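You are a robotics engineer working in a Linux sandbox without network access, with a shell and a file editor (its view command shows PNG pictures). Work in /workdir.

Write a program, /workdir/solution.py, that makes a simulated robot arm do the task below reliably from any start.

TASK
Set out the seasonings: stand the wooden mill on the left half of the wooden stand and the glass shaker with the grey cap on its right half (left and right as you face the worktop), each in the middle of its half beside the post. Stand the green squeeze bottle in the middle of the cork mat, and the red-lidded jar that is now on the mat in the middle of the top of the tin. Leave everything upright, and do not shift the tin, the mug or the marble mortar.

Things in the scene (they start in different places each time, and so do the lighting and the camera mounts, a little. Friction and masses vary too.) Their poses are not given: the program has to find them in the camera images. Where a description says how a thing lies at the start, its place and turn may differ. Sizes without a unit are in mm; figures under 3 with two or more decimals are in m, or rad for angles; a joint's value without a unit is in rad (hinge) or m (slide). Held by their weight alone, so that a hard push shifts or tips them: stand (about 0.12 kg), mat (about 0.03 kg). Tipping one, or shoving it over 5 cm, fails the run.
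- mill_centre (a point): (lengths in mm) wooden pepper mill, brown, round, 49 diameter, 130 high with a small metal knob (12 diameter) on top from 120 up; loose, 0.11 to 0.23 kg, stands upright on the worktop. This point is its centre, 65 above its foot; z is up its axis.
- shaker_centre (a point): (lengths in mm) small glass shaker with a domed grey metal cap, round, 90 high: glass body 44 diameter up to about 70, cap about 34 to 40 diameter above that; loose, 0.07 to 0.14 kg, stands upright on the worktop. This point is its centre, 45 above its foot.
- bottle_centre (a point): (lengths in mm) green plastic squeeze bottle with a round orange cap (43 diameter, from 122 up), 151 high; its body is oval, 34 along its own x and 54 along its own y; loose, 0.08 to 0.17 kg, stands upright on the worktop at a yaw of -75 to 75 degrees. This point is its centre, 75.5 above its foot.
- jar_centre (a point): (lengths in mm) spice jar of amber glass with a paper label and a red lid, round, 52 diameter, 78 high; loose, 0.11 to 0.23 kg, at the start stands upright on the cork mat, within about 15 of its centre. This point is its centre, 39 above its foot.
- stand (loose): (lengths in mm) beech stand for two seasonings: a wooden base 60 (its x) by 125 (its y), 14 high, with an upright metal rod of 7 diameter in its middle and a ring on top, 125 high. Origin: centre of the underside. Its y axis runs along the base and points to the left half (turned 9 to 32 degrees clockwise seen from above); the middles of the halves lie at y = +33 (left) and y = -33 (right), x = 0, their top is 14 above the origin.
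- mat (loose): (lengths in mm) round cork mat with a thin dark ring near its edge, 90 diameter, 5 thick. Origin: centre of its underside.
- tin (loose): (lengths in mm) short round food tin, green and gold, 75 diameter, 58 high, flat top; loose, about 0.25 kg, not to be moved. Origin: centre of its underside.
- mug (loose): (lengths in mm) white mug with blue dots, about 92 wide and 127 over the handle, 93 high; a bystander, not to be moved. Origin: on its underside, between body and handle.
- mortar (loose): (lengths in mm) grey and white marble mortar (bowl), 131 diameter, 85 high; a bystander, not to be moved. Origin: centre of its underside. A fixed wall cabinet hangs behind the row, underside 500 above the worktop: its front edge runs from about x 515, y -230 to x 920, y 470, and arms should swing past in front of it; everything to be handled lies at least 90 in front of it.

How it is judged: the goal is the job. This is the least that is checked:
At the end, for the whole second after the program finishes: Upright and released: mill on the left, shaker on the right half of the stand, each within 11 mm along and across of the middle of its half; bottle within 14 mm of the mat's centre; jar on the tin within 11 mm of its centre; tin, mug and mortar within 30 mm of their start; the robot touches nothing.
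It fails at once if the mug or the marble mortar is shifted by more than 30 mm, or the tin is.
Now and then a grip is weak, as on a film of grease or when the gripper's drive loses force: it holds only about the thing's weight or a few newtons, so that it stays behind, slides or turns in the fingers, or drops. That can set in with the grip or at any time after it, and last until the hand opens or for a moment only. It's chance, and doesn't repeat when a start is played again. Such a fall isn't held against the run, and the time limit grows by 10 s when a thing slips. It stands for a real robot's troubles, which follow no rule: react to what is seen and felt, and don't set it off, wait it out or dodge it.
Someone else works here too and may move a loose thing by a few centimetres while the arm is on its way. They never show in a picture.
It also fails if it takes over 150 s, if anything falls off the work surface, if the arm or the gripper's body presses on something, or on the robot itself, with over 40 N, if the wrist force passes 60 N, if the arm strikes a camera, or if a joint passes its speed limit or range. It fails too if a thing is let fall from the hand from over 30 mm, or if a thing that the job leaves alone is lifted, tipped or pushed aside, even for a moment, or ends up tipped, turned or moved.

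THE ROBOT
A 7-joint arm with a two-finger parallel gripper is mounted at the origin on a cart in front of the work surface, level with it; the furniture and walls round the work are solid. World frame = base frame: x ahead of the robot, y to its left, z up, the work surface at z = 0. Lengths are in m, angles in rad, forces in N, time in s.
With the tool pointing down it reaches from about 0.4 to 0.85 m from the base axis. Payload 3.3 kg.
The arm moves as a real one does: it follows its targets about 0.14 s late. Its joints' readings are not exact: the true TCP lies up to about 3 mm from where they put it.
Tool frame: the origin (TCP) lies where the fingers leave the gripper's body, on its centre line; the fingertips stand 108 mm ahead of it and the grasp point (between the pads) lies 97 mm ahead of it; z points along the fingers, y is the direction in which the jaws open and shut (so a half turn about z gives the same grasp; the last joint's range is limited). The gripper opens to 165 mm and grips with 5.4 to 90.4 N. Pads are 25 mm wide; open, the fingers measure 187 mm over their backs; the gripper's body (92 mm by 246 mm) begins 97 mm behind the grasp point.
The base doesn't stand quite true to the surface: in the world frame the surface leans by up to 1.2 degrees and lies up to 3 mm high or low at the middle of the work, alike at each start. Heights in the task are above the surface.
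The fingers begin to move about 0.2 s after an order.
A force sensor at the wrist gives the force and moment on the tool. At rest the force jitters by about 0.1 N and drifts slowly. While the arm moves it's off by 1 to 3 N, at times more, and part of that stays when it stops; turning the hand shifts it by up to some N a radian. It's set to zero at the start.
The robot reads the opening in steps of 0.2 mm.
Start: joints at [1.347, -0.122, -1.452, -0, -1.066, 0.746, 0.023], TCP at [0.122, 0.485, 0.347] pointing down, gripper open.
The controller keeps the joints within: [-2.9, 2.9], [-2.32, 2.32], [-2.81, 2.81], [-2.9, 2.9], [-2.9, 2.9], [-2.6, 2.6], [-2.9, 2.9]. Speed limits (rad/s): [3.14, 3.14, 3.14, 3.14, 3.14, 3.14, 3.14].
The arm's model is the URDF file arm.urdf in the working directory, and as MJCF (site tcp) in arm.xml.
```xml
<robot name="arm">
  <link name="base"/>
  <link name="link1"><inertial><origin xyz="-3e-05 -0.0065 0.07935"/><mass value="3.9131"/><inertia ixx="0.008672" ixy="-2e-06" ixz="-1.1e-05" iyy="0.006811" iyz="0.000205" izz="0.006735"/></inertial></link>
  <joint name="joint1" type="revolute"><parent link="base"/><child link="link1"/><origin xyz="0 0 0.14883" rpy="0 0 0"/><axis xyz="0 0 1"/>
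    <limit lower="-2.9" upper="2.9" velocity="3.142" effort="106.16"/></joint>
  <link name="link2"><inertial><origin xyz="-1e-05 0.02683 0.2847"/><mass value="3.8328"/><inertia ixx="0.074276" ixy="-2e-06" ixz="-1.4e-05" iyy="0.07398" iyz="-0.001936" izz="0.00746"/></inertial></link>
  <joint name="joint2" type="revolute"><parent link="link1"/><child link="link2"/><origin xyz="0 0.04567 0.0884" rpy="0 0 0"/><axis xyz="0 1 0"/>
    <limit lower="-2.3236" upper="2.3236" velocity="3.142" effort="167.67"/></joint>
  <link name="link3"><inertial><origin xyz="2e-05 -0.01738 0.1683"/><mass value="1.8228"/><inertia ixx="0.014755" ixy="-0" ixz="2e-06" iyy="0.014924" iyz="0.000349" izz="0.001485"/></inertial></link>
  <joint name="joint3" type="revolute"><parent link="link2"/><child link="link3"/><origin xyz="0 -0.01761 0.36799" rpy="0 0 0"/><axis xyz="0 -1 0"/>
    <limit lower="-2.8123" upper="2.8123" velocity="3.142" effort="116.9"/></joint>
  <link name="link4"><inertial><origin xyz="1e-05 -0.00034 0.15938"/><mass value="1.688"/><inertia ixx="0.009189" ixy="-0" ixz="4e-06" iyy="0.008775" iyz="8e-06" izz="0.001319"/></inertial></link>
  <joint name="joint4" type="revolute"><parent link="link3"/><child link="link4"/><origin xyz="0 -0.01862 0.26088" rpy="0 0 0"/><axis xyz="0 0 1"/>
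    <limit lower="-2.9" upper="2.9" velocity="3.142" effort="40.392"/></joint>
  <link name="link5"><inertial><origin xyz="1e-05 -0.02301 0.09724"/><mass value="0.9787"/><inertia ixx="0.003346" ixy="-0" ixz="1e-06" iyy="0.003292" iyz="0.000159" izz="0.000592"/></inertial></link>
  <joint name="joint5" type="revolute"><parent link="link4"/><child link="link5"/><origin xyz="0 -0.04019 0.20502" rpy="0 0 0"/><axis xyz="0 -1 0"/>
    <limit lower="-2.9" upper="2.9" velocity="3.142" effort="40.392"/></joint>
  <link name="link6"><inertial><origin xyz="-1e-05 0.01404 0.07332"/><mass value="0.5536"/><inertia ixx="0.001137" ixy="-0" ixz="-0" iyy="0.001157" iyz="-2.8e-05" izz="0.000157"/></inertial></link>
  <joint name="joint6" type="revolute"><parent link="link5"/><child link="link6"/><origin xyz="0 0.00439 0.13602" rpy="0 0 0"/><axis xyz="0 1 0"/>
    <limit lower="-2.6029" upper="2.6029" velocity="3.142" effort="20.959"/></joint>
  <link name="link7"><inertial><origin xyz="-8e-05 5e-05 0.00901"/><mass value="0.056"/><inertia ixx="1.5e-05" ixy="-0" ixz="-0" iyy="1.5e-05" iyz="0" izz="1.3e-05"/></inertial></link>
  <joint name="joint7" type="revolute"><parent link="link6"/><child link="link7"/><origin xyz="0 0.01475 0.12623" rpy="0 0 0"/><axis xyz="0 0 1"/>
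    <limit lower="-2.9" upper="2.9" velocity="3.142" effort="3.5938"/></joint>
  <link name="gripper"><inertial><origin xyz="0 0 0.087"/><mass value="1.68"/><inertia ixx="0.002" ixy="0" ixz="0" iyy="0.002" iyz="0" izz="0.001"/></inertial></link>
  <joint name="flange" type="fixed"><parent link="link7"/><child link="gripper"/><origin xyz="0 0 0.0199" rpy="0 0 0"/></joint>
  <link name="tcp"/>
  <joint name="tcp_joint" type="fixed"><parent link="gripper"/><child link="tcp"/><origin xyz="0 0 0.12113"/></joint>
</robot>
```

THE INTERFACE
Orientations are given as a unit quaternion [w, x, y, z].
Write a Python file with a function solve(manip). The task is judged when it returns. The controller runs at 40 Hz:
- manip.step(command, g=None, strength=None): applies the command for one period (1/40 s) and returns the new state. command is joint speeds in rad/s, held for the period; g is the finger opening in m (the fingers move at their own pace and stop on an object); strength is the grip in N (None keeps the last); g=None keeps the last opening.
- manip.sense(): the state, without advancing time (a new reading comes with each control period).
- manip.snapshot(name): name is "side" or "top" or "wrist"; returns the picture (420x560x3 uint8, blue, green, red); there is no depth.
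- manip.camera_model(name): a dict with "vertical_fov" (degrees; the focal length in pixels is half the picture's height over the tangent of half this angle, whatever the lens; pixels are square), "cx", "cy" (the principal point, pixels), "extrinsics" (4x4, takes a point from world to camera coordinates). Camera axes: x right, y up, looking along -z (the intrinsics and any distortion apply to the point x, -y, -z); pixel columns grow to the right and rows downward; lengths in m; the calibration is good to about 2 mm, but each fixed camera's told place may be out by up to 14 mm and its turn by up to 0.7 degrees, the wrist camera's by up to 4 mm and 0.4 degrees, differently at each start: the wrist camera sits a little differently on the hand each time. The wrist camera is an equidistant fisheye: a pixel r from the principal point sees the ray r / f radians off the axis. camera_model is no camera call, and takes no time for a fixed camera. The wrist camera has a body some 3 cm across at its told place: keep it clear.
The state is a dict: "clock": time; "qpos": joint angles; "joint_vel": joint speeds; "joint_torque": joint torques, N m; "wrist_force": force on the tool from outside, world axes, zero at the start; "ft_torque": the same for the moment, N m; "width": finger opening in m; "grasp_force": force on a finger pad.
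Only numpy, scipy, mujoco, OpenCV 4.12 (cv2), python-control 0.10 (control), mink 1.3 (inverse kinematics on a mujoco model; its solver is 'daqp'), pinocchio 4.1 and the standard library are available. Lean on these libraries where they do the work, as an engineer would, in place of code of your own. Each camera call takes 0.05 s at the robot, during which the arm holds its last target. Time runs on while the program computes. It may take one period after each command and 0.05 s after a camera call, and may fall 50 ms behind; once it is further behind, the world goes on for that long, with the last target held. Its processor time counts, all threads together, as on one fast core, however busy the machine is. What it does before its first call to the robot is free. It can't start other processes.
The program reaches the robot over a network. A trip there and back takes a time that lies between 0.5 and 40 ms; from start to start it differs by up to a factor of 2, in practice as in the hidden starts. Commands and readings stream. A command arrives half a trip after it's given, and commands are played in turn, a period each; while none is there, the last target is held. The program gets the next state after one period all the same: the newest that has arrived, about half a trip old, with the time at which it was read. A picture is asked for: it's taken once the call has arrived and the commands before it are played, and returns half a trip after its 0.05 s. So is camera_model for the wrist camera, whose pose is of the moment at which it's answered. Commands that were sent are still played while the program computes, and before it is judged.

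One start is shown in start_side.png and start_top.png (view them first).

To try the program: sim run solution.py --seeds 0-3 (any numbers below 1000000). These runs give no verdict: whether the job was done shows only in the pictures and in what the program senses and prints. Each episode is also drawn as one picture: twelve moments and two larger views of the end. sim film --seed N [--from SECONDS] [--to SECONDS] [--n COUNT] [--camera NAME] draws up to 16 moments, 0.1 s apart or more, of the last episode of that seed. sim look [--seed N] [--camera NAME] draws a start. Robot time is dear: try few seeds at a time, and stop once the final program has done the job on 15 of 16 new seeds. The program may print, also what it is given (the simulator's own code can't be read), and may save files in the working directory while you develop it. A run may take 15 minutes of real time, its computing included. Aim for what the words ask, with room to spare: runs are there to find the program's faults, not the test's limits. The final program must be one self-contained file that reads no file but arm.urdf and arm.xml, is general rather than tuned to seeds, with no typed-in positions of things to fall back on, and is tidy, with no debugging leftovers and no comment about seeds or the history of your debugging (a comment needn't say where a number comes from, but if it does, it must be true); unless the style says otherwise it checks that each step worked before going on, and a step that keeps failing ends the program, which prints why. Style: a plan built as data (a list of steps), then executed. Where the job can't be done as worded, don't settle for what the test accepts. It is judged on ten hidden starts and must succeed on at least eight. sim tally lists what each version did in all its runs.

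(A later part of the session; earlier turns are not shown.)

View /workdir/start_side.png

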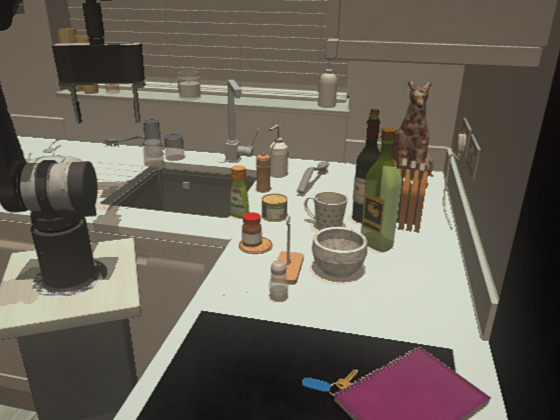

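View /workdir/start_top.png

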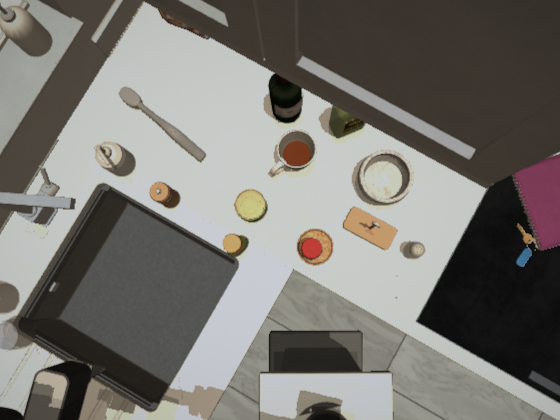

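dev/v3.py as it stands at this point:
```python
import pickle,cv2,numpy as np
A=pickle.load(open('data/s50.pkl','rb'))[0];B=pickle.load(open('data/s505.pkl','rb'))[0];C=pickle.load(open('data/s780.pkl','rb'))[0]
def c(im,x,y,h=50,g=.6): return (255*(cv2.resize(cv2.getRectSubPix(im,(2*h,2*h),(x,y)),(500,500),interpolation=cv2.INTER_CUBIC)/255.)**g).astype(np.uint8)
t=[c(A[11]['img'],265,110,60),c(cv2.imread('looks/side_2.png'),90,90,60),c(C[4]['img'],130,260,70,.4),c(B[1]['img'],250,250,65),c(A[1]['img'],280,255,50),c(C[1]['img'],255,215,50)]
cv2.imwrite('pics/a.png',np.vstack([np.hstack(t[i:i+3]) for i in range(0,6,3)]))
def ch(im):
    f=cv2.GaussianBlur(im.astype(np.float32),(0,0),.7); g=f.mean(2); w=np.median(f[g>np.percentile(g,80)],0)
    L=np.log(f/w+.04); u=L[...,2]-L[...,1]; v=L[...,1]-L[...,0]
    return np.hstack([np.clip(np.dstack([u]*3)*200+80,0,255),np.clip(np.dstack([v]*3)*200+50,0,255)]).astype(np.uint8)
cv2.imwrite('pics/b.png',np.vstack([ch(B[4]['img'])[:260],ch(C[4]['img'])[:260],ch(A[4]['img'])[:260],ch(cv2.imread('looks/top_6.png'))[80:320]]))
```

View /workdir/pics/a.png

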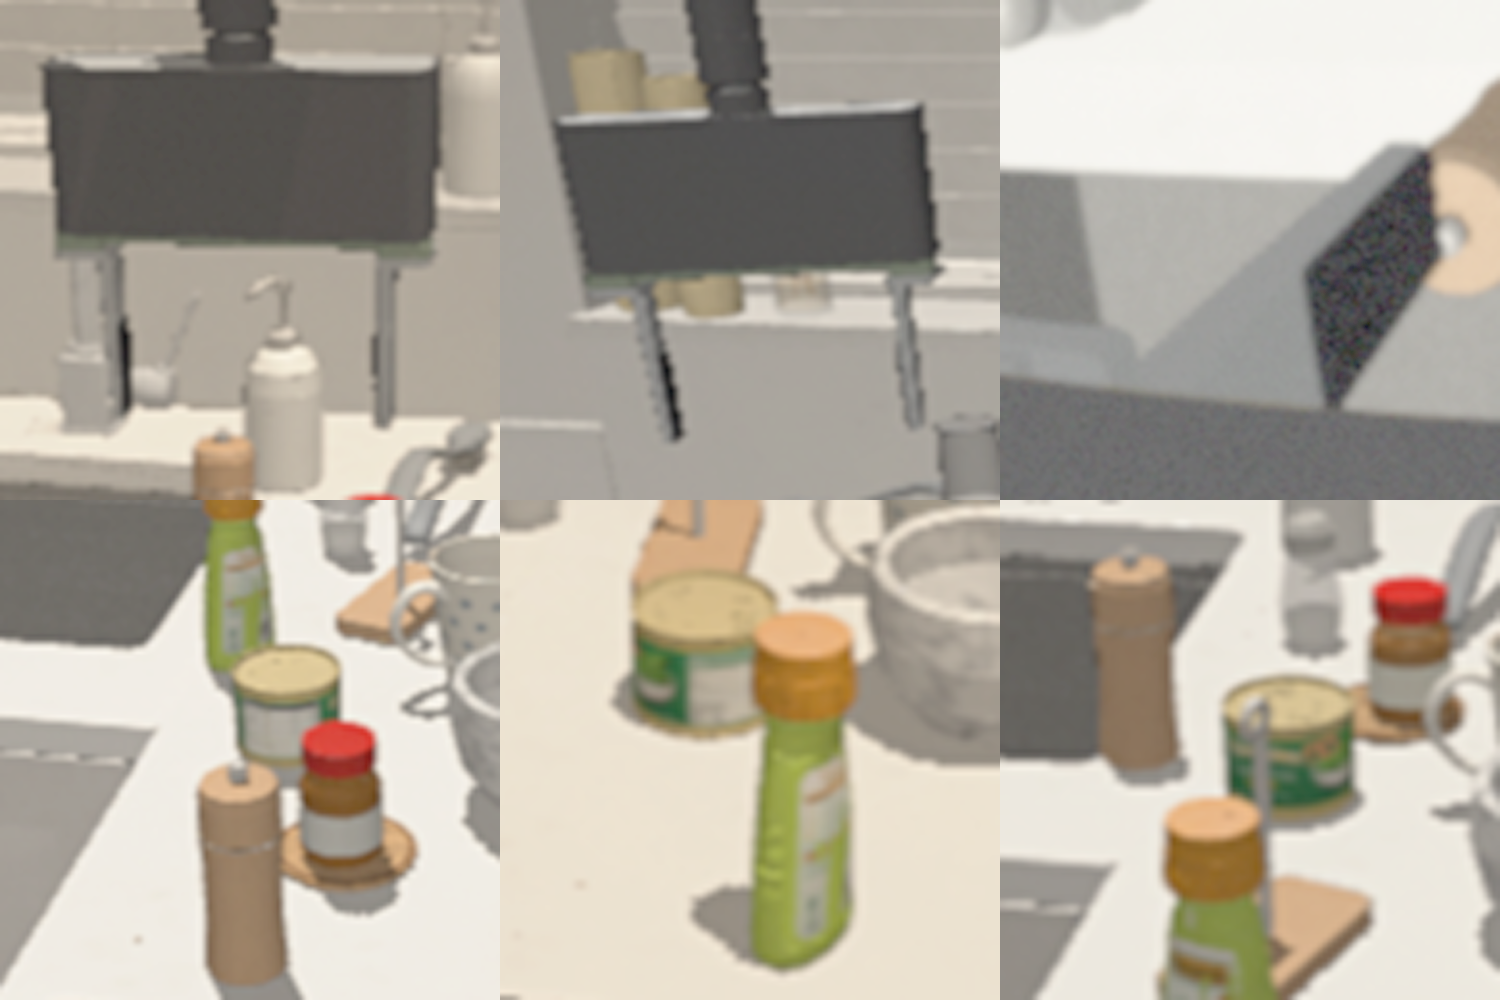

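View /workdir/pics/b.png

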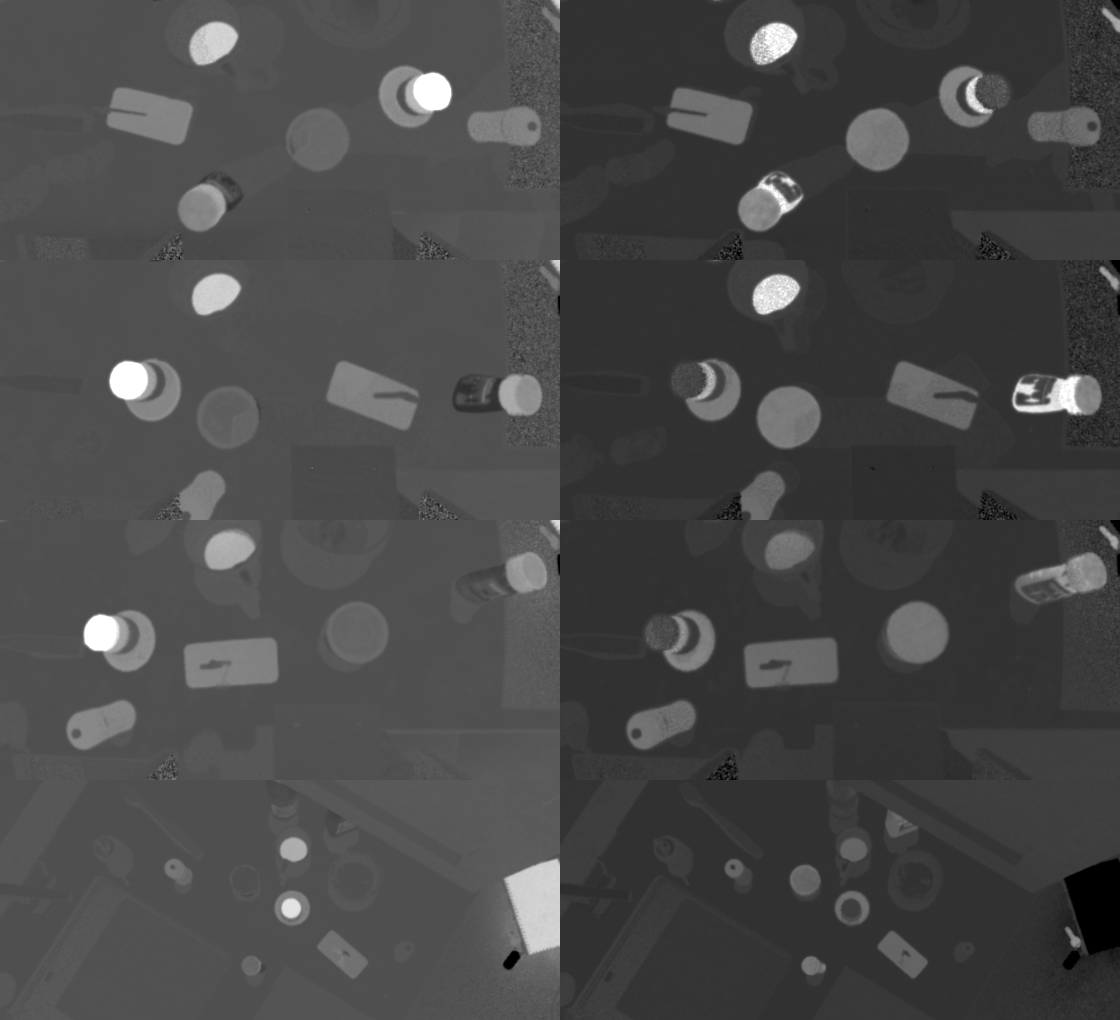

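```bash
cd /workdir; cat > dev/col.py <<'E'
import pickle,cv2,numpy as np
np.set_printoptions(precision=2,suppress=True)
A=pickle.load(open('data/s50.pkl','rb'))[0];B=pickle.load(open('data/s505.pkl','rb'))[0];C=pickle.load(open('data/s780.pkl','rb'))[0]
def ch(im):
    f=cv2.GaussianBlur(im.astype(np.float32),(0,0),1); g=f.mean(2); w=np.median(f[g>np.percentile(g,80)],0)
    L=np.log(f/w+.04); return np.dstack([L.mean(2),L[...,2]-L[...,1],L[...,1]-L[...,0]])
for n,im,P in [('B',B[4]['img'],dict(lid=(432,92),mat=(388,100),tin=(318,150),tinsh=(318,122),cap=(200,210),green=(228,180),stand=(170,125),mill=(485,127),shk=(58,168),tea=(212,45),shadow=(400,140))),
 ('A',A[4]['img'],dict(lid=(100,113),mat=(147,120),tin=(358,113),cap=(530,52),capside=(512,54),green=(490,54),stand=(255,140),mill=(120,200),milltop=(88,213),shk=(197,238),tea=(230,30))),
 ('top6',cv2.imread('looks/top_6.png'),dict(lid=(291,208),mat=(292,194),tin=(245,180),cap=(250,265),green=(261,267),stand=(332,243),milltop=(179,168),shk=(405,250),tea=(293,150)))]:
    F=ch(im);print(n,{k:F[y,x] for k,(x,y) in P.items()})
E
python dev/col.py | sed 's/array//g;s/, dtype=float32//g'
for s in $(seq 24 79); do p=$(sim look --seed $s --camera top | awk '{print $2}'); mv $p looks/top_$s.png; done
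```

```text
B {'lid': ([-1.23,  1.65,  0.12]), 'mat': ([-1.03,  0.29,  0.39]), 'tin': ([-0.86,  0.12,  0.36]), 'tinsh': ([-0.27,  0.12,  0.38]), 'cap': ([-0.26,  0.26,  0.39]), 'green': ([-1.44, -0.14,  0.92]), 'stand': ([-0.32,  0.26,  0.32]), 'mill': ([-1.48,  0.24,  0.27]), 'shk': ([-0.62,  0.02,  0.04]), 'tea': ([-1.37,  0.65,  0.93]), 'shadow': ([-0.57,  0.01,  0.03])}
A {'lid': ([-0.99,  1.43,  0.12]), 'mat': ([-0.35,  0.29,  0.39]), 'tin': ([-0.19,  0.11,  0.33]), 'cap': ([-0.33,  0.32,  0.43]), 'capside': ([-1.2 ,  0.33,  0.37]), 'green': ([-0.93, -0.05,  0.43]), 'stand': ([-0.3 ,  0.25,  0.28]), 'mill': ([-1.18,  0.26,  0.29]), 'milltop': ([-0.34,  0.28,  0.32]), 'shk': ([-0.74,  0.04,  0.04]), 'tea': ([-0.96,  0.47,  0.31])}
top6 {'lid': ([-0.5 ,  0.73,  0.07]), 'mat': ([-0.35,  0.24,  0.29]), 'tin': ([-0.03, -0.  ,  0.24]), 'cap': ([-0.16,  0.12,  0.32]), 'green': ([-0.84,  0.01,  0.3 ]), 'stand': ([-0.16,  0.16,  0.25]), 'milltop': ([-0.18,  0.18,  0.25]), 'shk': ([-0.09,  0.03,  0.06]), 'tea': ([-0.76,  0.46,  0.25])}
```

```bash
cd /workdir; cat > dev/vis.py <<'E'
from dataclasses import dataclass
import cv2, numpy as np
from scipy.spatial.transform import Rotation
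from scipy.optimize import least_squares
cv2.setNumThreads(1)

# ---------------------------------------------------------------- shapes

class Part:
    """A convex piece of a thing: a stack of sections (z, radius) or (z, half x, half y, corner radius), in mm."""

    def __init__(self, colour, sections, weight=1.0, x=0.0):
        self.colour, self.weight = colour, weight
        turn = (np.arange(32) + 0.5) * np.pi / 16
        ray = np.c_[np.cos(turn), np.sin(turn)]
        rings = []
        for z, *size in sections:
            a, b, c = size if len(size) == 3 else size * 3
            xy = np.sign(ray) * (a - c, b - c) + c * ray + (x, 0)
            rings.append(np.c_[xy, np.full(len(xy), z)])
        self.points = np.vstack(rings) / 1000


SHAPES = {
    "mill": [Part("wood", [(0, 24), (114, 24.5), (120, 21)]),
             Part("grey", [(121, 5.5), (126, 6), (130, 4)], 0.4)],
    "shaker": [Part("glass", [(0, 21), (45, 22), (70, 18)], 0.35),
               Part("glass", [(70, 19), (77, 19), (83, 16), (88, 9), (90, 3)])],
    "bottle": [Part("green", [(0, 16, 24, 14), (20, 17, 27, 15), (60, 17, 27, 15), (95, 16, 23, 15), (122, 16, 17, 15)], 0.7),
               Part("orange", [(122, 21.5), (138, 21.5), (151, 20)])],
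    "jar": [Part(None, [(0, 26), (50, 26), (62, 22)]),
            Part("red", [(62, 22.5), (78, 22.5)])],
    "stand": [Part("wood", [(0, 30, 62.5, 8), (14, 30, 62.5, 8)]),
              Part(None, [(14, 3.5), (100, 3.5)]),
              Part(None, [(100, 13, 3.5, 3), (125, 13, 3.5, 3)])],
    "mat": [Part("wood", [(0, 45), (5, 45)])],
    "tin": [Part(None, [(0, 37.5), (55, 37.5)]),
            Part("gold", [(55, 37.5), (58, 37.5)])],
    "mug": [Part("white", [(90, 46), (93, 46)]),
            Part("white", [(70, 17, 6, 4), (80, 14, 6, 4)], 0.5, x=64),
            Part(None, [(0, 36), (30, 44)])],
    "mortar": [Part("white", [(80, 65.5), (85, 63)]),
               Part(None, [(0, 45), (40, 62)])],
}


def transform(position=(0, 0, 0), yaw=0.0):
    pose = np.eye(4)
    pose[:2, :2] = [[np.cos(yaw), -np.sin(yaw)], [np.sin(yaw), np.cos(yaw)]]
    pose[:3, 3] = position
    return pose


def apply(pose, points):
    return points @ pose[:3, :3].T + pose[:3, 3]


def ramp(value, low, high):
    return np.clip((value - low) / (high - low), 0, 1)


def sample(image, pixels):
    pixels = np.ascontiguousarray(pixels, np.float32)
    return cv2.remap(image, pixels, None, cv2.INTER_LINEAR, borderMode=cv2.BORDER_CONSTANT)


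HAND_IN_VIEW = np.array([(0, 270), (95, 270), (160, 222), (255, 222), (255, 178), (410, 178), (410, 222),
                         (445, 222), (500, 265), (560, 265), (560, 420), (0, 420)], np.int32)


class View:
    """One picture with its camera pose, reduced to colour classes and edges."""

    def __init__(self, picture, model, pose, fisheye):
        self.pose, self.fisheye = pose, fisheye
        self.centre = np.array([model["cx"], model["cy"]])
        self.focal = picture.shape[0] / 2 / np.tan(np.radians(model["vertical_fov"]) / 2)
        self.clear = np.zeros(picture.shape[:2], np.uint8)
        self.clear[3:-3, 3:-3] = 255
        if fisheye:
            cv2.fillPoly(self.clear, [HAND_IN_VIEW], 0)

        image = cv2.GaussianBlur(picture.astype(np.float32), (0, 0), 0.7)
        few = image[::4, ::4].reshape(-1, 3)
        white = np.median(few[few.sum(1) >= np.percentile(few.sum(1), 85)], axis=0)
        blue, green, red = cv2.split(cv2.log(image / white + np.float32(0.06)))
        light, u, v = (blue + green + red) / 3, red - green, green - blue
        warm, is_red = ramp(v, 0.10, 0.19), ramp(u - v, 0.2, 0.4)
        plain = 1 - ramp(np.abs(u) + np.abs(v), 0.14, 0.3)
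        wood = warm * ramp(u - 0.3 * v, 0.0, 0.06) * (1 - is_red)
        self.colours = {
            "red": is_red, "wood": wood, "orange": warm * ramp(u, 0.03, 0.1) * (1 - is_red),
            "gold": warm * (1 - ramp(u - 0.45 * v, 0.0, 0.08)) * ramp(u, -0.15, -0.06),
            "green": ramp(v - 3 * u, 0.05, 0.25), "grey": 1 - ramp(u + v, 0.25, 0.45),
            "glass": plain * (1 - 0.7 * ramp(light, -0.12, -0.02)), "white": plain}
        features = cv2.merge([light, u, v])
        self.slopes = [cv2.Sobel(features, cv2.CV_32F, *order, scale=1 / 8) for order in ((1, 0), (0, 1))]

    def rays(self, points):
        return (points - self.pose[:3, 3]) @ self.pose[:3, :3] * (1, -1, -1)

    def project(self, points):
        ray = self.rays(points)
        if self.fisheye:
            off_axis = np.hypot(ray[..., 0], ray[..., 1]) + 1e-9
            scale = np.arctan2(off_axis, ray[..., 2]) / off_axis
        else:
            scale = 1 / ray[..., 2]
        return self.centre + self.focal * ray[..., :2] * scale[..., None]

    def outline(self, points, count=48):
        """Evenly spaced points in space on the silhouette of a convex part."""
        ray = self.rays(points)
        flat = (ray[:, :2] / np.maximum(ray[:, 2:], 0.01)).astype(np.float32)
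        hull = cv2.convexHull(flat, returnPoints=False)[:, 0]
        hull = np.r_[hull, hull[0]]
        along = np.r_[0, np.cumsum(np.linalg.norm(np.diff(flat[hull], axis=0), axis=1))]
        at = np.arange(count) * along[-1] / count
        return np.stack([np.interp(at, along, axis) for axis in points[hull].T], 1)

    def silhouettes(self, name, pose):
        """(distance, part, outline in space, outline in pixels) of each part of a thing."""
        result = []
        for part in SHAPES[name]:
            points = apply(pose, part.points)
            outline = self.outline(points)
            result.append((np.linalg.norm(points.mean(0) - self.pose[:3, 3]), part, outline, self.project(outline)))
        return result


def covered(shape, polygons, margin):
    mask = np.zeros(shape, np.uint8)
    for polygon in polygons:
        corners = np.round(polygon).astype(np.int32)
        cv2.fillPoly(mask, [corners], 255)
        cv2.polylines(mask, [corners], True, 255, margin)
    return mask


CHROMA_EDGE = np.array([2.0, 18.0, 18.0], np.float32)
LIGHT_EDGE = np.array([22.0, 0.0, 0.0], np.float32)


def evidence(view, name, pose, shifts, hiders):
    """How well the thing's outline fits the picture at each shift: (summed fit, share of the outline in sight)."""
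    own = view.silhouettes(name, pose)
    fit, seen = np.zeros(len(shifts)), np.zeros(len(shifts))
    total = sum(part.weight for part in SHAPES[name] if part.colour)
    for distance, part, outline, pixels in own:
        if part.colour is None:
            continue
        tangent = np.roll(pixels, -1, 0) - np.roll(pixels, 1, 0)
        tangent /= np.linalg.norm(tangent, axis=1, keepdims=True) + 1e-9
        normal = tangent[:, ::-1] * (1, -1)
        inward = pixels.mean(0) - pixels
        shape = view.clear.shape
        bare = sample(covered(shape, [p for d, _, _, p in own if d < distance], 2), pixels[None])[0] == 0
        if not bare.any():
            continue
        clear = view.clear & ~covered(shape, [p for d, _, _, p in hiders if d < distance], 5)
        at = view.project(outline[bare] + shifts[:, None])
        visible = sample(clear, at) == 255
        dx, dy = (sample(slope, at) for slope in view.slopes)
        gain = LIGHT_EDGE if part.colour in ("glass", "white") else CHROMA_EDGE
        across, along = (np.linalg.norm((dx * w[bare, :1] + dy * w[bare, 1:]) * gain, axis=2)
                         for w in (normal.astype(np.float32), tangent.astype(np.float32)))
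        edge = np.maximum(across - 1.2 * along, 0)
        edge = edge / (edge + 0.6)
        step = np.minimum(0.5, 3.5 / np.linalg.norm(inward, axis=1, keepdims=True))
        colour = sample(view.colours[part.colour], at + (inward * step)[bare])
        share = part.weight / total / len(pixels)
        fit += share * (visible * edge * (0.15 + 0.85 * colour)).sum(1)
        seen += share * visible.sum(1)
    return fit, seen


def grid(span, step):
    axis = np.arange(-round(span / step), round(span / step) + 1) * step
    x, y = np.meshgrid(axis, axis)
    return np.c_[x.ravel(), y.ravel(), np.zeros(x.size)]


def turned(pose, angle):
    result = pose.copy()
    result[:3, :3] = transform(yaw=angle)[:3, :3] @ pose[:3, :3]
    return result


@dataclass
class Fit:
    pose: np.ndarray
    score: float
    seen: float


def fit_pose(name, pose, views, others, span, turn=0.0, turn_step=0.14):
    """Best pose of a thing within span (and turn) of the given one, searched from coarse to fine."""
    hiders = [[s for other, at in others.items() if other != name for s in view.silhouettes(other, at)] for view in views]
    best = Fit(pose, 0.0, 0.0)
    step = 0.003
    for _ in range(3):
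        shifts, start, found = grid(span, step), best.pose, []
        for angle in np.arange(-round(turn / turn_step), round(turn / turn_step) + 1) * turn_step:
            trial = turned(start, angle)
            fit, seen = np.sum([evidence(view, name, trial, shifts, h) for view, h in zip(views, hiders)], axis=0)
            score = fit / (seen + 0.15)
            k = score.argmax()
            found.append(Fit(transform(shifts[k]) @ trial, score[k], seen[k]))
        best = max(found, key=lambda f: f.score)
        span, step = 1.4 * step, step / 3
        turn_step /= 3
        turn = 2 * turn_step if turn else 0.0
    return best


ROW = transform(yaw=np.arctan2(0.470 + 0.230, 0.920 - 0.515) - np.pi / 2)   # x into the worktop, y to the left


def proposals(view, name, depth, others, count):
    """The likeliest places of a thing within a strip of the worktop, from one picture."""
    tile, found = 0.05, []
    shifts = grid(tile, 0.004)
    hiders = [s for other, at in others.items() for s in view.silhouettes(other, at)]
    for d in np.arange(depth[0] + tile, depth[1], 2 * tile):
        for s in np.arange(-0.05 + tile, 0.7, 2 * tile):
            for yaw in (np.arange(-1.05, 0.1, 0.15) if name == "stand" else [2.6]):
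                pose = transform(apply(ROW, np.array([d, s, 0])), yaw)
                fit, seen = evidence(view, name, pose, shifts, hiders)
                score = fit / (seen + 0.15)
                k = score.argmax()
                found.append(Fit(transform(shifts[k]) @ pose, score[k], seen[k]))
    kept = []
    for f in sorted(found, key=lambda f: -f.score):
        if all(np.linalg.norm(f.pose[:2, 3] - k.pose[:2, 3]) > 0.03 for k in kept):
            kept.append(f)
    return kept[:count]
E
cat > dev/t1.py <<'E'
import sys,pickle,time;sys.path.insert(0,'dev')
from vis import *
np.set_printoptions(precision=3,suppress=True,linewidth=170)
def draw(im,view,th,sc=2):
    im=cv2.resize(im,None,fx=sc,fy=sc,interpolation=cv2.INTER_CUBIC)
    for n,p in th.items():
        for d,part,o,px in view.silhouettes(n,p):
            for q in px: cv2.circle(im,tuple(np.round((q+.5)*sc-.5).astype(int)),1,(255,0,0) if part.colour else (255,255,0),-1)
    return im
if __name__=='__main__':
  cam=pickle.load(open('data/s780.pkl','rb'))[0][0]['cam']
  ims=[]
  for s in range(int(sys.argv[1]),int(sys.argv[2])):
    im=cv2.imread(f'looks/top_{s}.png'); t=time.time()
    v=View(im,cam,np.linalg.inv(cam['extrinsics']),False); th={}; line=''
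    for n in ['jar','stand','mat','tin','bottle','mill','mortar','mug','shaker']:
        c=proposals(v,n,(0.5,0.7) if n in('mug','mortar') else (0.22,0.5),th,2)
        th[n]=c[0].pose; line+=f' {n} {c[0].score:.2f}/{c[1].score:.2f}'
    print(s,line,f'{time.time()-t:.1f}s')
    ims.append(cv2.resize(draw(im,v,th)[160:640,220:940],None,fx=.7,fy=.7,interpolation=cv2.INTER_AREA))
  cv2.imwrite('pics/a.png',np.vstack([np.hstack(ims[i:i+3]) for i in range(0,12,3)]))
E
OMP_NUM_THREADS=1 python dev/t1.py 0 12
```

View /workdir/pics/a.png

```text
0  jar 0.78/0.10 stand 0.58/0.26 mat 0.61/0.21 tin 0.64/0.10 bottle 0.42/0.34 mill 0.35/0.26 mortar 0.60/0.31 mug 0.41/0.38 shaker 0.59/0.53 1.4s
1  jar 0.77/0.08 stand 0.63/0.20 mat 0.63/0.20 tin 0.60/0.08 bottle 0.35/0.22 mill 0.39/0.26 mortar 0.59/0.35 mug 0.45/0.37 shaker 0.60/0.45 1.4s
2  jar 0.77/0.09 stand 0.59/0.24 mat 0.59/0.25 tin 0.41/0.10 bottle 0.50/0.38 mill 0.52/0.23 mortar 0.52/0.36 mug 0.37/0.37 shaker 0.55/0.46 1.4s
3  jar 0.76/0.10 stand 0.59/0.19 mat 0.62/0.20 tin 0.61/0.08 bottle 0.50/0.34 mill 0.56/0.27 mortar 0.34/0.27 mug 0.60/0.37 shaker 0.36/0.33 1.4s
4  jar 0.67/0.09 stand 0.65/0.29 mat 0.68/0.28 tin 0.65/0.23 bottle 0.57/0.38 mill 0.54/0.37 mortar 0.58/0.22 mug 0.44/0.38 shaker 0.46/0.35 1.4s
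5  jar 0.74/0.09 stand 0.62/0.29 mat 0.59/0.18 tin 0.63/0.41 bottle 0.48/0.46 mill 0.56/0.28 mortar 0.49/0.27 mug 0.46/0.30 shaker 0.36/0.34 1.4s
6  jar 0.71/0.09 stand 0.58/0.22 mat 0.61/0.12 tin 0.57/0.18 bottle 0.58/0.36 mill 0.38/0.23 mortar 0.50/0.33 mug 0.44/0.39 shaker 0.49/0.38 1.4s
7  jar 0.75/0.09 stand 0.65/0.20 mat 0.67/0.16 tin 0.64/0.08 bottle 0.45/0.21 mill 0.40/0.27 mortar 0.55/0.35 mug 0.39/0.30 shaker 0.58/0.41 1.3s
8  jar 0.70/0.10 stand 0.60/0.31 mat 0.31/0.18 tin 0.63/0.20 bottle 0.50/0.47 mill 0.51/0.24 mortar 0.46/0.27 mug 0.43/0.28 shaker 0.36/0.30 1.3s
9  jar 0.76/0.10 stand 0.60/0.26 mat 0.66/0.22 tin 0.63/0.17 bottle 0.51/0.36 mill 0.52/0.26 mortar 0.54/0.31 mug 0.44/0.34 shaker 0.60/0.39 1.4s
10  jar 0.75/0.09 stand 0.47/0.20 mat 0.54/0.13 tin 0.41/0.08 bottle 0.51/0.28 mill 0.32/0.23 mortar 0.62/0.32 mug 0.43/0.35 shaker 0.57/0.49 1.4s
11  jar 0.76/0.10 stand 0.56/0.27 mat 0.64/0.19 tin 0.59/0.15 bottle 0.52/0.20 mill 0.21/0.17 mortar 0.51/0.34 mug 0.40/0.39 shaker 0.56/0.44 1.4s
```

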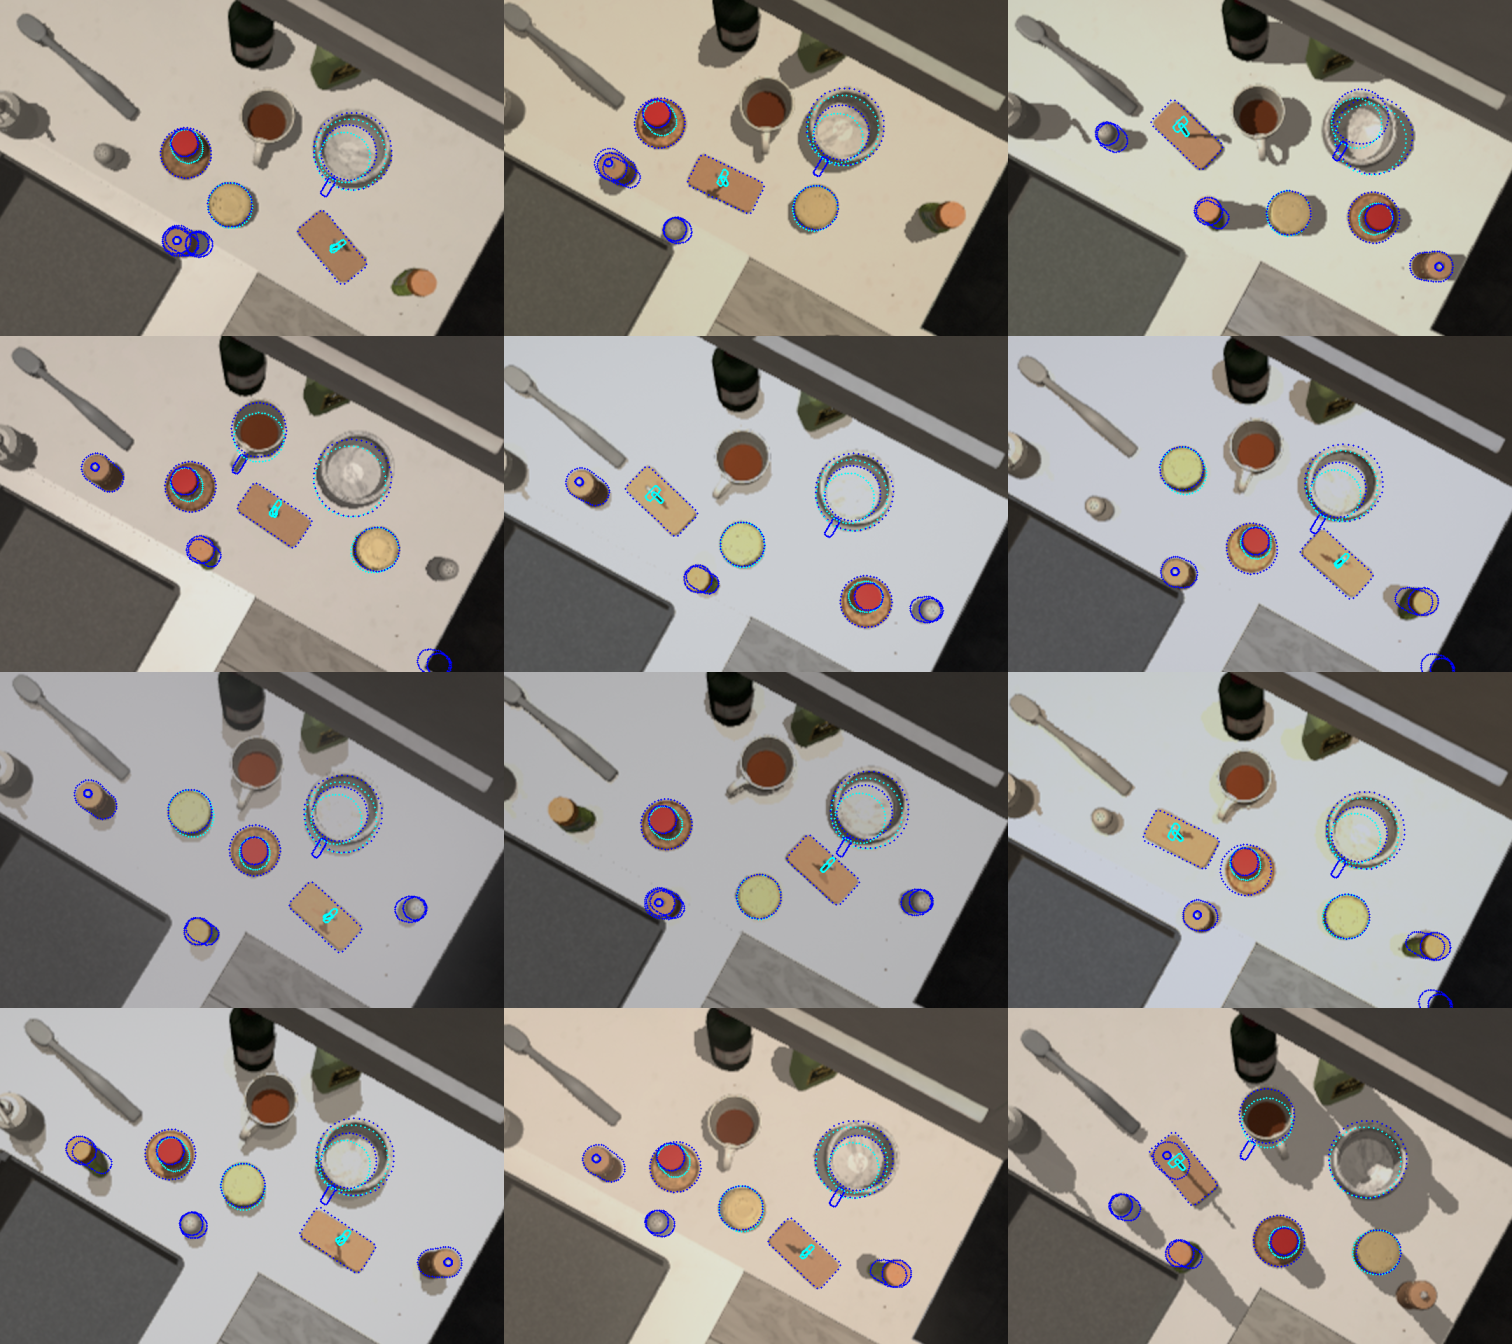

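```bash
cd /workdir; python - <<'E'
s=open('dev/vis.py').read()
s=s[:s.index('def proposals')]+'''def proposals(views, name, depth, others, count):
    """The likeliest places of a thing within a strip of the worktop, from one picture."""
    tile, found = 0.05, []
    shifts = grid(tile, 0.004)
    hiders = [[s for other, at in others.items() for s in view.silhouettes(other, at)] for view in views]
    for d in np.arange(depth[0] + tile, depth[1], 2 * tile):
        for s in np.arange(-0.05 + tile, 0.7, 2 * tile):
            for yaw in (np.arange(-1.05, 0.1, 0.15) if name == "stand" else [2.6]):
                pose = transform(apply(ROW, np.array([d, s, 0])), yaw)
                fit, seen = np.sum([evidence(view, name, pose, shifts, h) for view,h in zip(views,hiders)],axis=0)
                score = fit / (seen + 0.15*len(views))
                k = score.argmax()
                found.append(Fit(transform(shifts[k]) @ pose, score[k], seen[k]))
    kept = []
    for f in sorted(found, key=lambda f: -f.score):
        if all(np.linalg.norm(f.pose[:2, 3] - k.pose[:2, 3]) > 0.03 for k in kept):
            kept.append(f)
    return kept[:count]
'''
open('dev/vis.py','w').write(s)
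E
cat > dev/t2.py <<'E'
import sys,pickle,time;sys.path.insert(0,'dev')
from t1 import *
R={}
for f in ['s780','s50','s505']:
    out=pickle.load(open(f'data/{f}.pkl','rb'))[0][3:10]
    V=[View(o['img'],o['cam'],np.linalg.inv(o['cam']['extrinsics']),True) for o in out]; th={}; line=''; t=time.time()
    for n in ['jar','stand','mat','tin','bottle','mill','mortar','mug','shaker']:
        c=proposals(V,n,(0.5,0.7) if n in('mug','mortar') else (0.22,0.5),th,2)
        r=fit_pose(n,c[0].pose,V,th,0.009,{'stand':.2,'bottle':1.5,'mug':1.}.get(n,0))
        th[n]=r.pose; line+=f' {n} {c[0].score:.2f}/{c[1].score:.2f}>{r.score:.2f}'
    print(f,line,time.time()-t); R[f]=th
    ims=[draw(o['img'],v,th)[:520] for o,v in zip(out,V)]
    cv2.imwrite(f'pics/{f}.png',np.vstack([np.hstack([ims[0],ims[1]]),np.hstack([ims[2],ims[6]])]))
pickle.dump(R,open('dev/init.pkl','wb'))
E
OMP_NUM_THREADS=1 python dev/t2.py
```

View /workdir/pics/s505.png

```text
s780  jar 0.67/0.03>0.81 stand 0.41/0.22>0.62 mat 0.45/0.17>0.63 tin 0.47/0.08>0.64 bottle 0.23/0.09>0.66 mill 0.24/0.13>0.40 mortar 0.29/0.21>0.37 mug 0.29/0.19>0.42 shaker 0.41/0.16>0.53 11.419797658920288
s50  jar 0.58/0.03>0.73 stand 0.45/0.17>0.61 mat 0.52/0.13>0.65 tin 0.48/0.08>0.57 bottle 0.16/0.10>0.22 mill 0.29/0.11>0.39 mortar 0.33/0.23>0.41 mug 0.30/0.19>0.44 shaker 0.29/0.16>0.44 11.658992052078247
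s505  jar 0.61/0.04>0.76 stand 0.41/0.18>0.61 mat 0.47/0.15>0.64 tin 0.29/0.09>0.61 bottle 0.30/0.11>0.61 mill 0.35/0.14>0.44 mortar 0.33/0.25>0.42 mug 0.28/0.22>0.42 shaker 0.37/0.17>0.49 11.63450574874878
```

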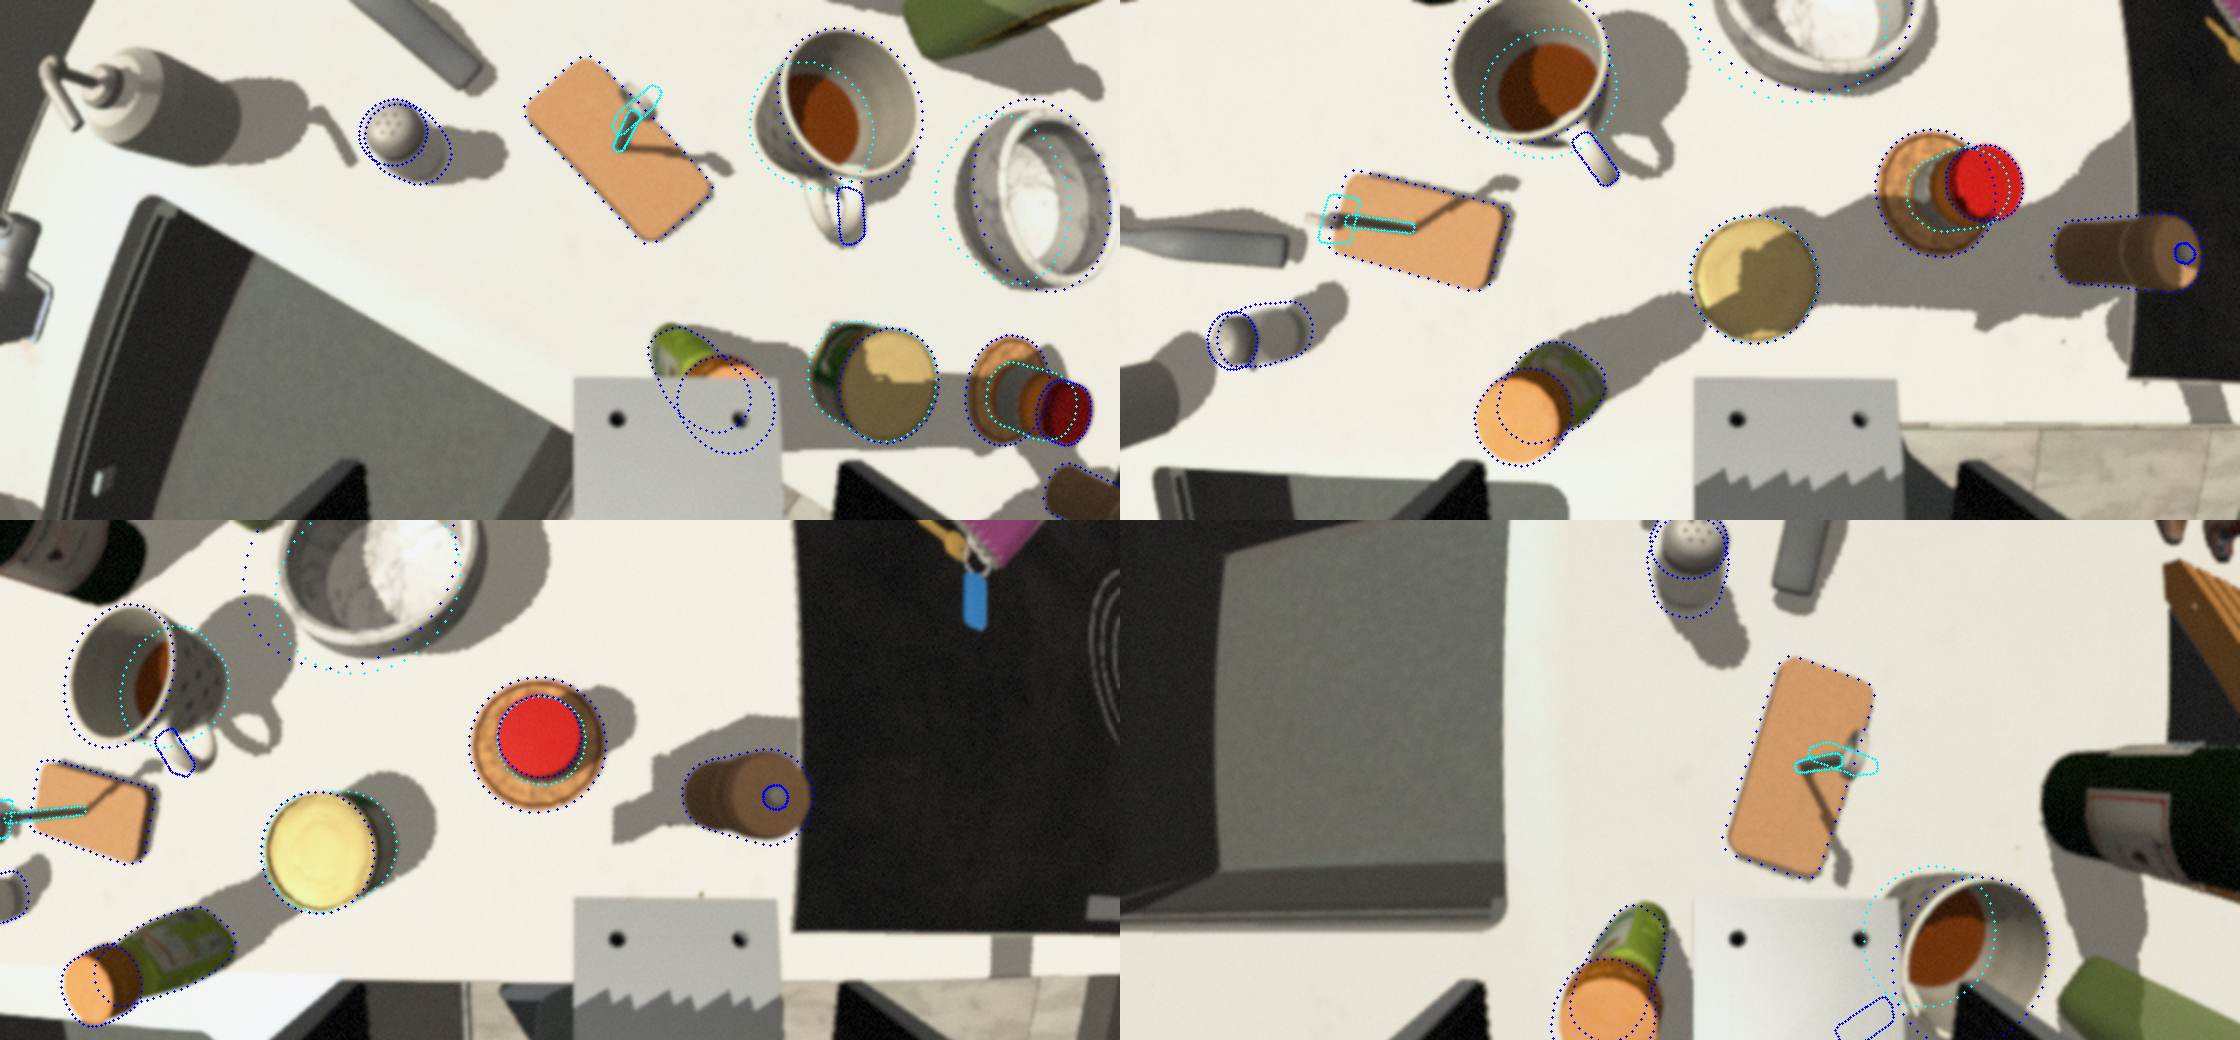

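```bash
cd /workdir; cat > dev/cal.py <<'E'
import sys,pickle,time;sys.path.insert(0,'dev')
from t1 import *
import vis
R=pickle.load(open('dev/init.pkl','rb'))
H=dict(jar=.07,tin=.057,mat=.003,stand=.007,mill=.09,bottle=.125,shaker=.075)
def se3(x):
    T=np.eye(4);T[:3,:3]=Rotation.from_rotvec(x[3:]).as_matrix();T[:3,3]=x[:3];return T
MID=np.array([.52,.1,0])
def surf(p): return transform(MID)@se3(np.array([0,0,p[0],p[1],p[2],0]))@transform(-MID)
D={f:pickle.load(open(f'data/{f}.pkl','rb'))[0][3:10] for f in R}
V={f:[View(o['img'],o['cam'],np.linalg.inv(o['cam']['extrinsics']),True) for o in D[f]] for f in R}
raw={f:[v.pose.copy() for v in V[f]] for f in R}
for f in R: R[f]['jar'][2,3]=.005
x=np.zeros(3+18)
def setposes(x):
    S=np.linalg.inv(surf(x[:3]))
    for k,f in enumerate(R):
        for v,p in zip(V[f],raw[f]): v.pose=S@p@se3(x[3+6*k:9+6*k])
for it in range(3):
    setposes(x); obs=[]; keys=[]
    for f in R:
        for n in H:
            R[f][n]=fit_pose(n,R[f][n],V[f],R[f],.012,{'stand':.14,'bottle':.5}.get(n,0)).pose; keys.append((f,n))
            for i,v in enumerate(V[f]):
                r=fit_pose(n,R[f][n],[v],R[f],.009)
                if r.seen>.5 and r.score>.3: obs.append((f,i,n,len(keys)-1,v.project(apply(r.pose,np.array([0,0,H[n]]))),r.score))
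    x0=np.r_[x,np.concatenate([R[f][n][:2,3] for f,n in keys])]
    def res(y):
        setposes(y); P=y[21:].reshape(-1,2)
        return np.r_[np.concatenate([V[f][i].project(np.r_[P[k],R[f][n][2,3]+H[n]])-px for f,i,n,k,px,_ in obs]),y[3:21]/np.tile([.0025]*3+[.004]*3,3)]
    r0=res(x0)[:-18]; s=least_squares(res,x0,loss='soft_l1',x_scale=1e-3); x=s.x[:21]; e=s.fun[:-18].reshape(-1,2)
    print(len(obs),r0.std(),e.std(),'plane',x[0]*1e3,np.degrees(x[1:3]));print(x[3:].reshape(3,6)*([1e3]*3+[57.3]*3))
for n in H: print(n,e[[o[2]==n for o in obs]].std(0),np.mean([o[5] for o in obs if o[2]==n]))
for i in range(7): print(i,e[[o[1]==i for o in obs]].mean(0))
setposes(x)
for k,(f,n) in enumerate(keys): R[f][n][:2,3]=s.x[21+2*k:23+2*k]
pickle.dump((R,{f:[v.pose for v in V[f]] for f in R}),open('dev/cal.pkl','wb'))
E
OMP_NUM_THREADS=1 python dev/cal.py
```

```text
76 1.0385414805379587 0.5097719048209198 plane -1.1486087765646922 [0.313 0.118]
[[-0.511  0.929 -0.782  0.074 -0.045 -0.21 ]
 [ 1.674  0.871  0.538  0.019 -0.115 -0.18 ]
 [-0.213  1.479  0.887 -0.007  0.169  0.17 ]]
76 0.5476201287292982 0.508544425243194 plane -1.1229214612288383 [0.358 0.173]
[[-0.566  0.973 -0.765  0.086 -0.037 -0.22 ]
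 [ 1.636  0.919  0.62   0.02  -0.135 -0.187]
 [-0.318  1.437  0.794 -0.001  0.183  0.171]]
76 0.5225852987088192 0.490384615974755 plane -1.140947900332776 [0.313 0.08 ]
[[-0.639  1.009 -0.808  0.075 -0.042 -0.196]
 [ 1.858  0.831  0.484  0.031 -0.119 -0.198]
 [-0.286  1.444  0.97  -0.008  0.186  0.171]]
jar [0.405 0.275] 0.7496832724797687
tin [0.837 0.236] 0.587132195575353
mat [0.546 0.472] 0.5945333137710944
stand [0.335 0.264] 0.5780321084358853
mill [0.517 0.296] 0.4587940234591271
bottle [0.652 0.305] 0.5234125014615503
shaker [0.507 0.597] 0.47058091180212347
0 [-0.01   0.151]
1 [-0.367  0.032]
2 [ 0.214 -0.17 ]
3 [0.27  0.171]
4 [0.051 0.056]
5 [ 0.205 -0.215]
6 [-0.011  0.041]
```

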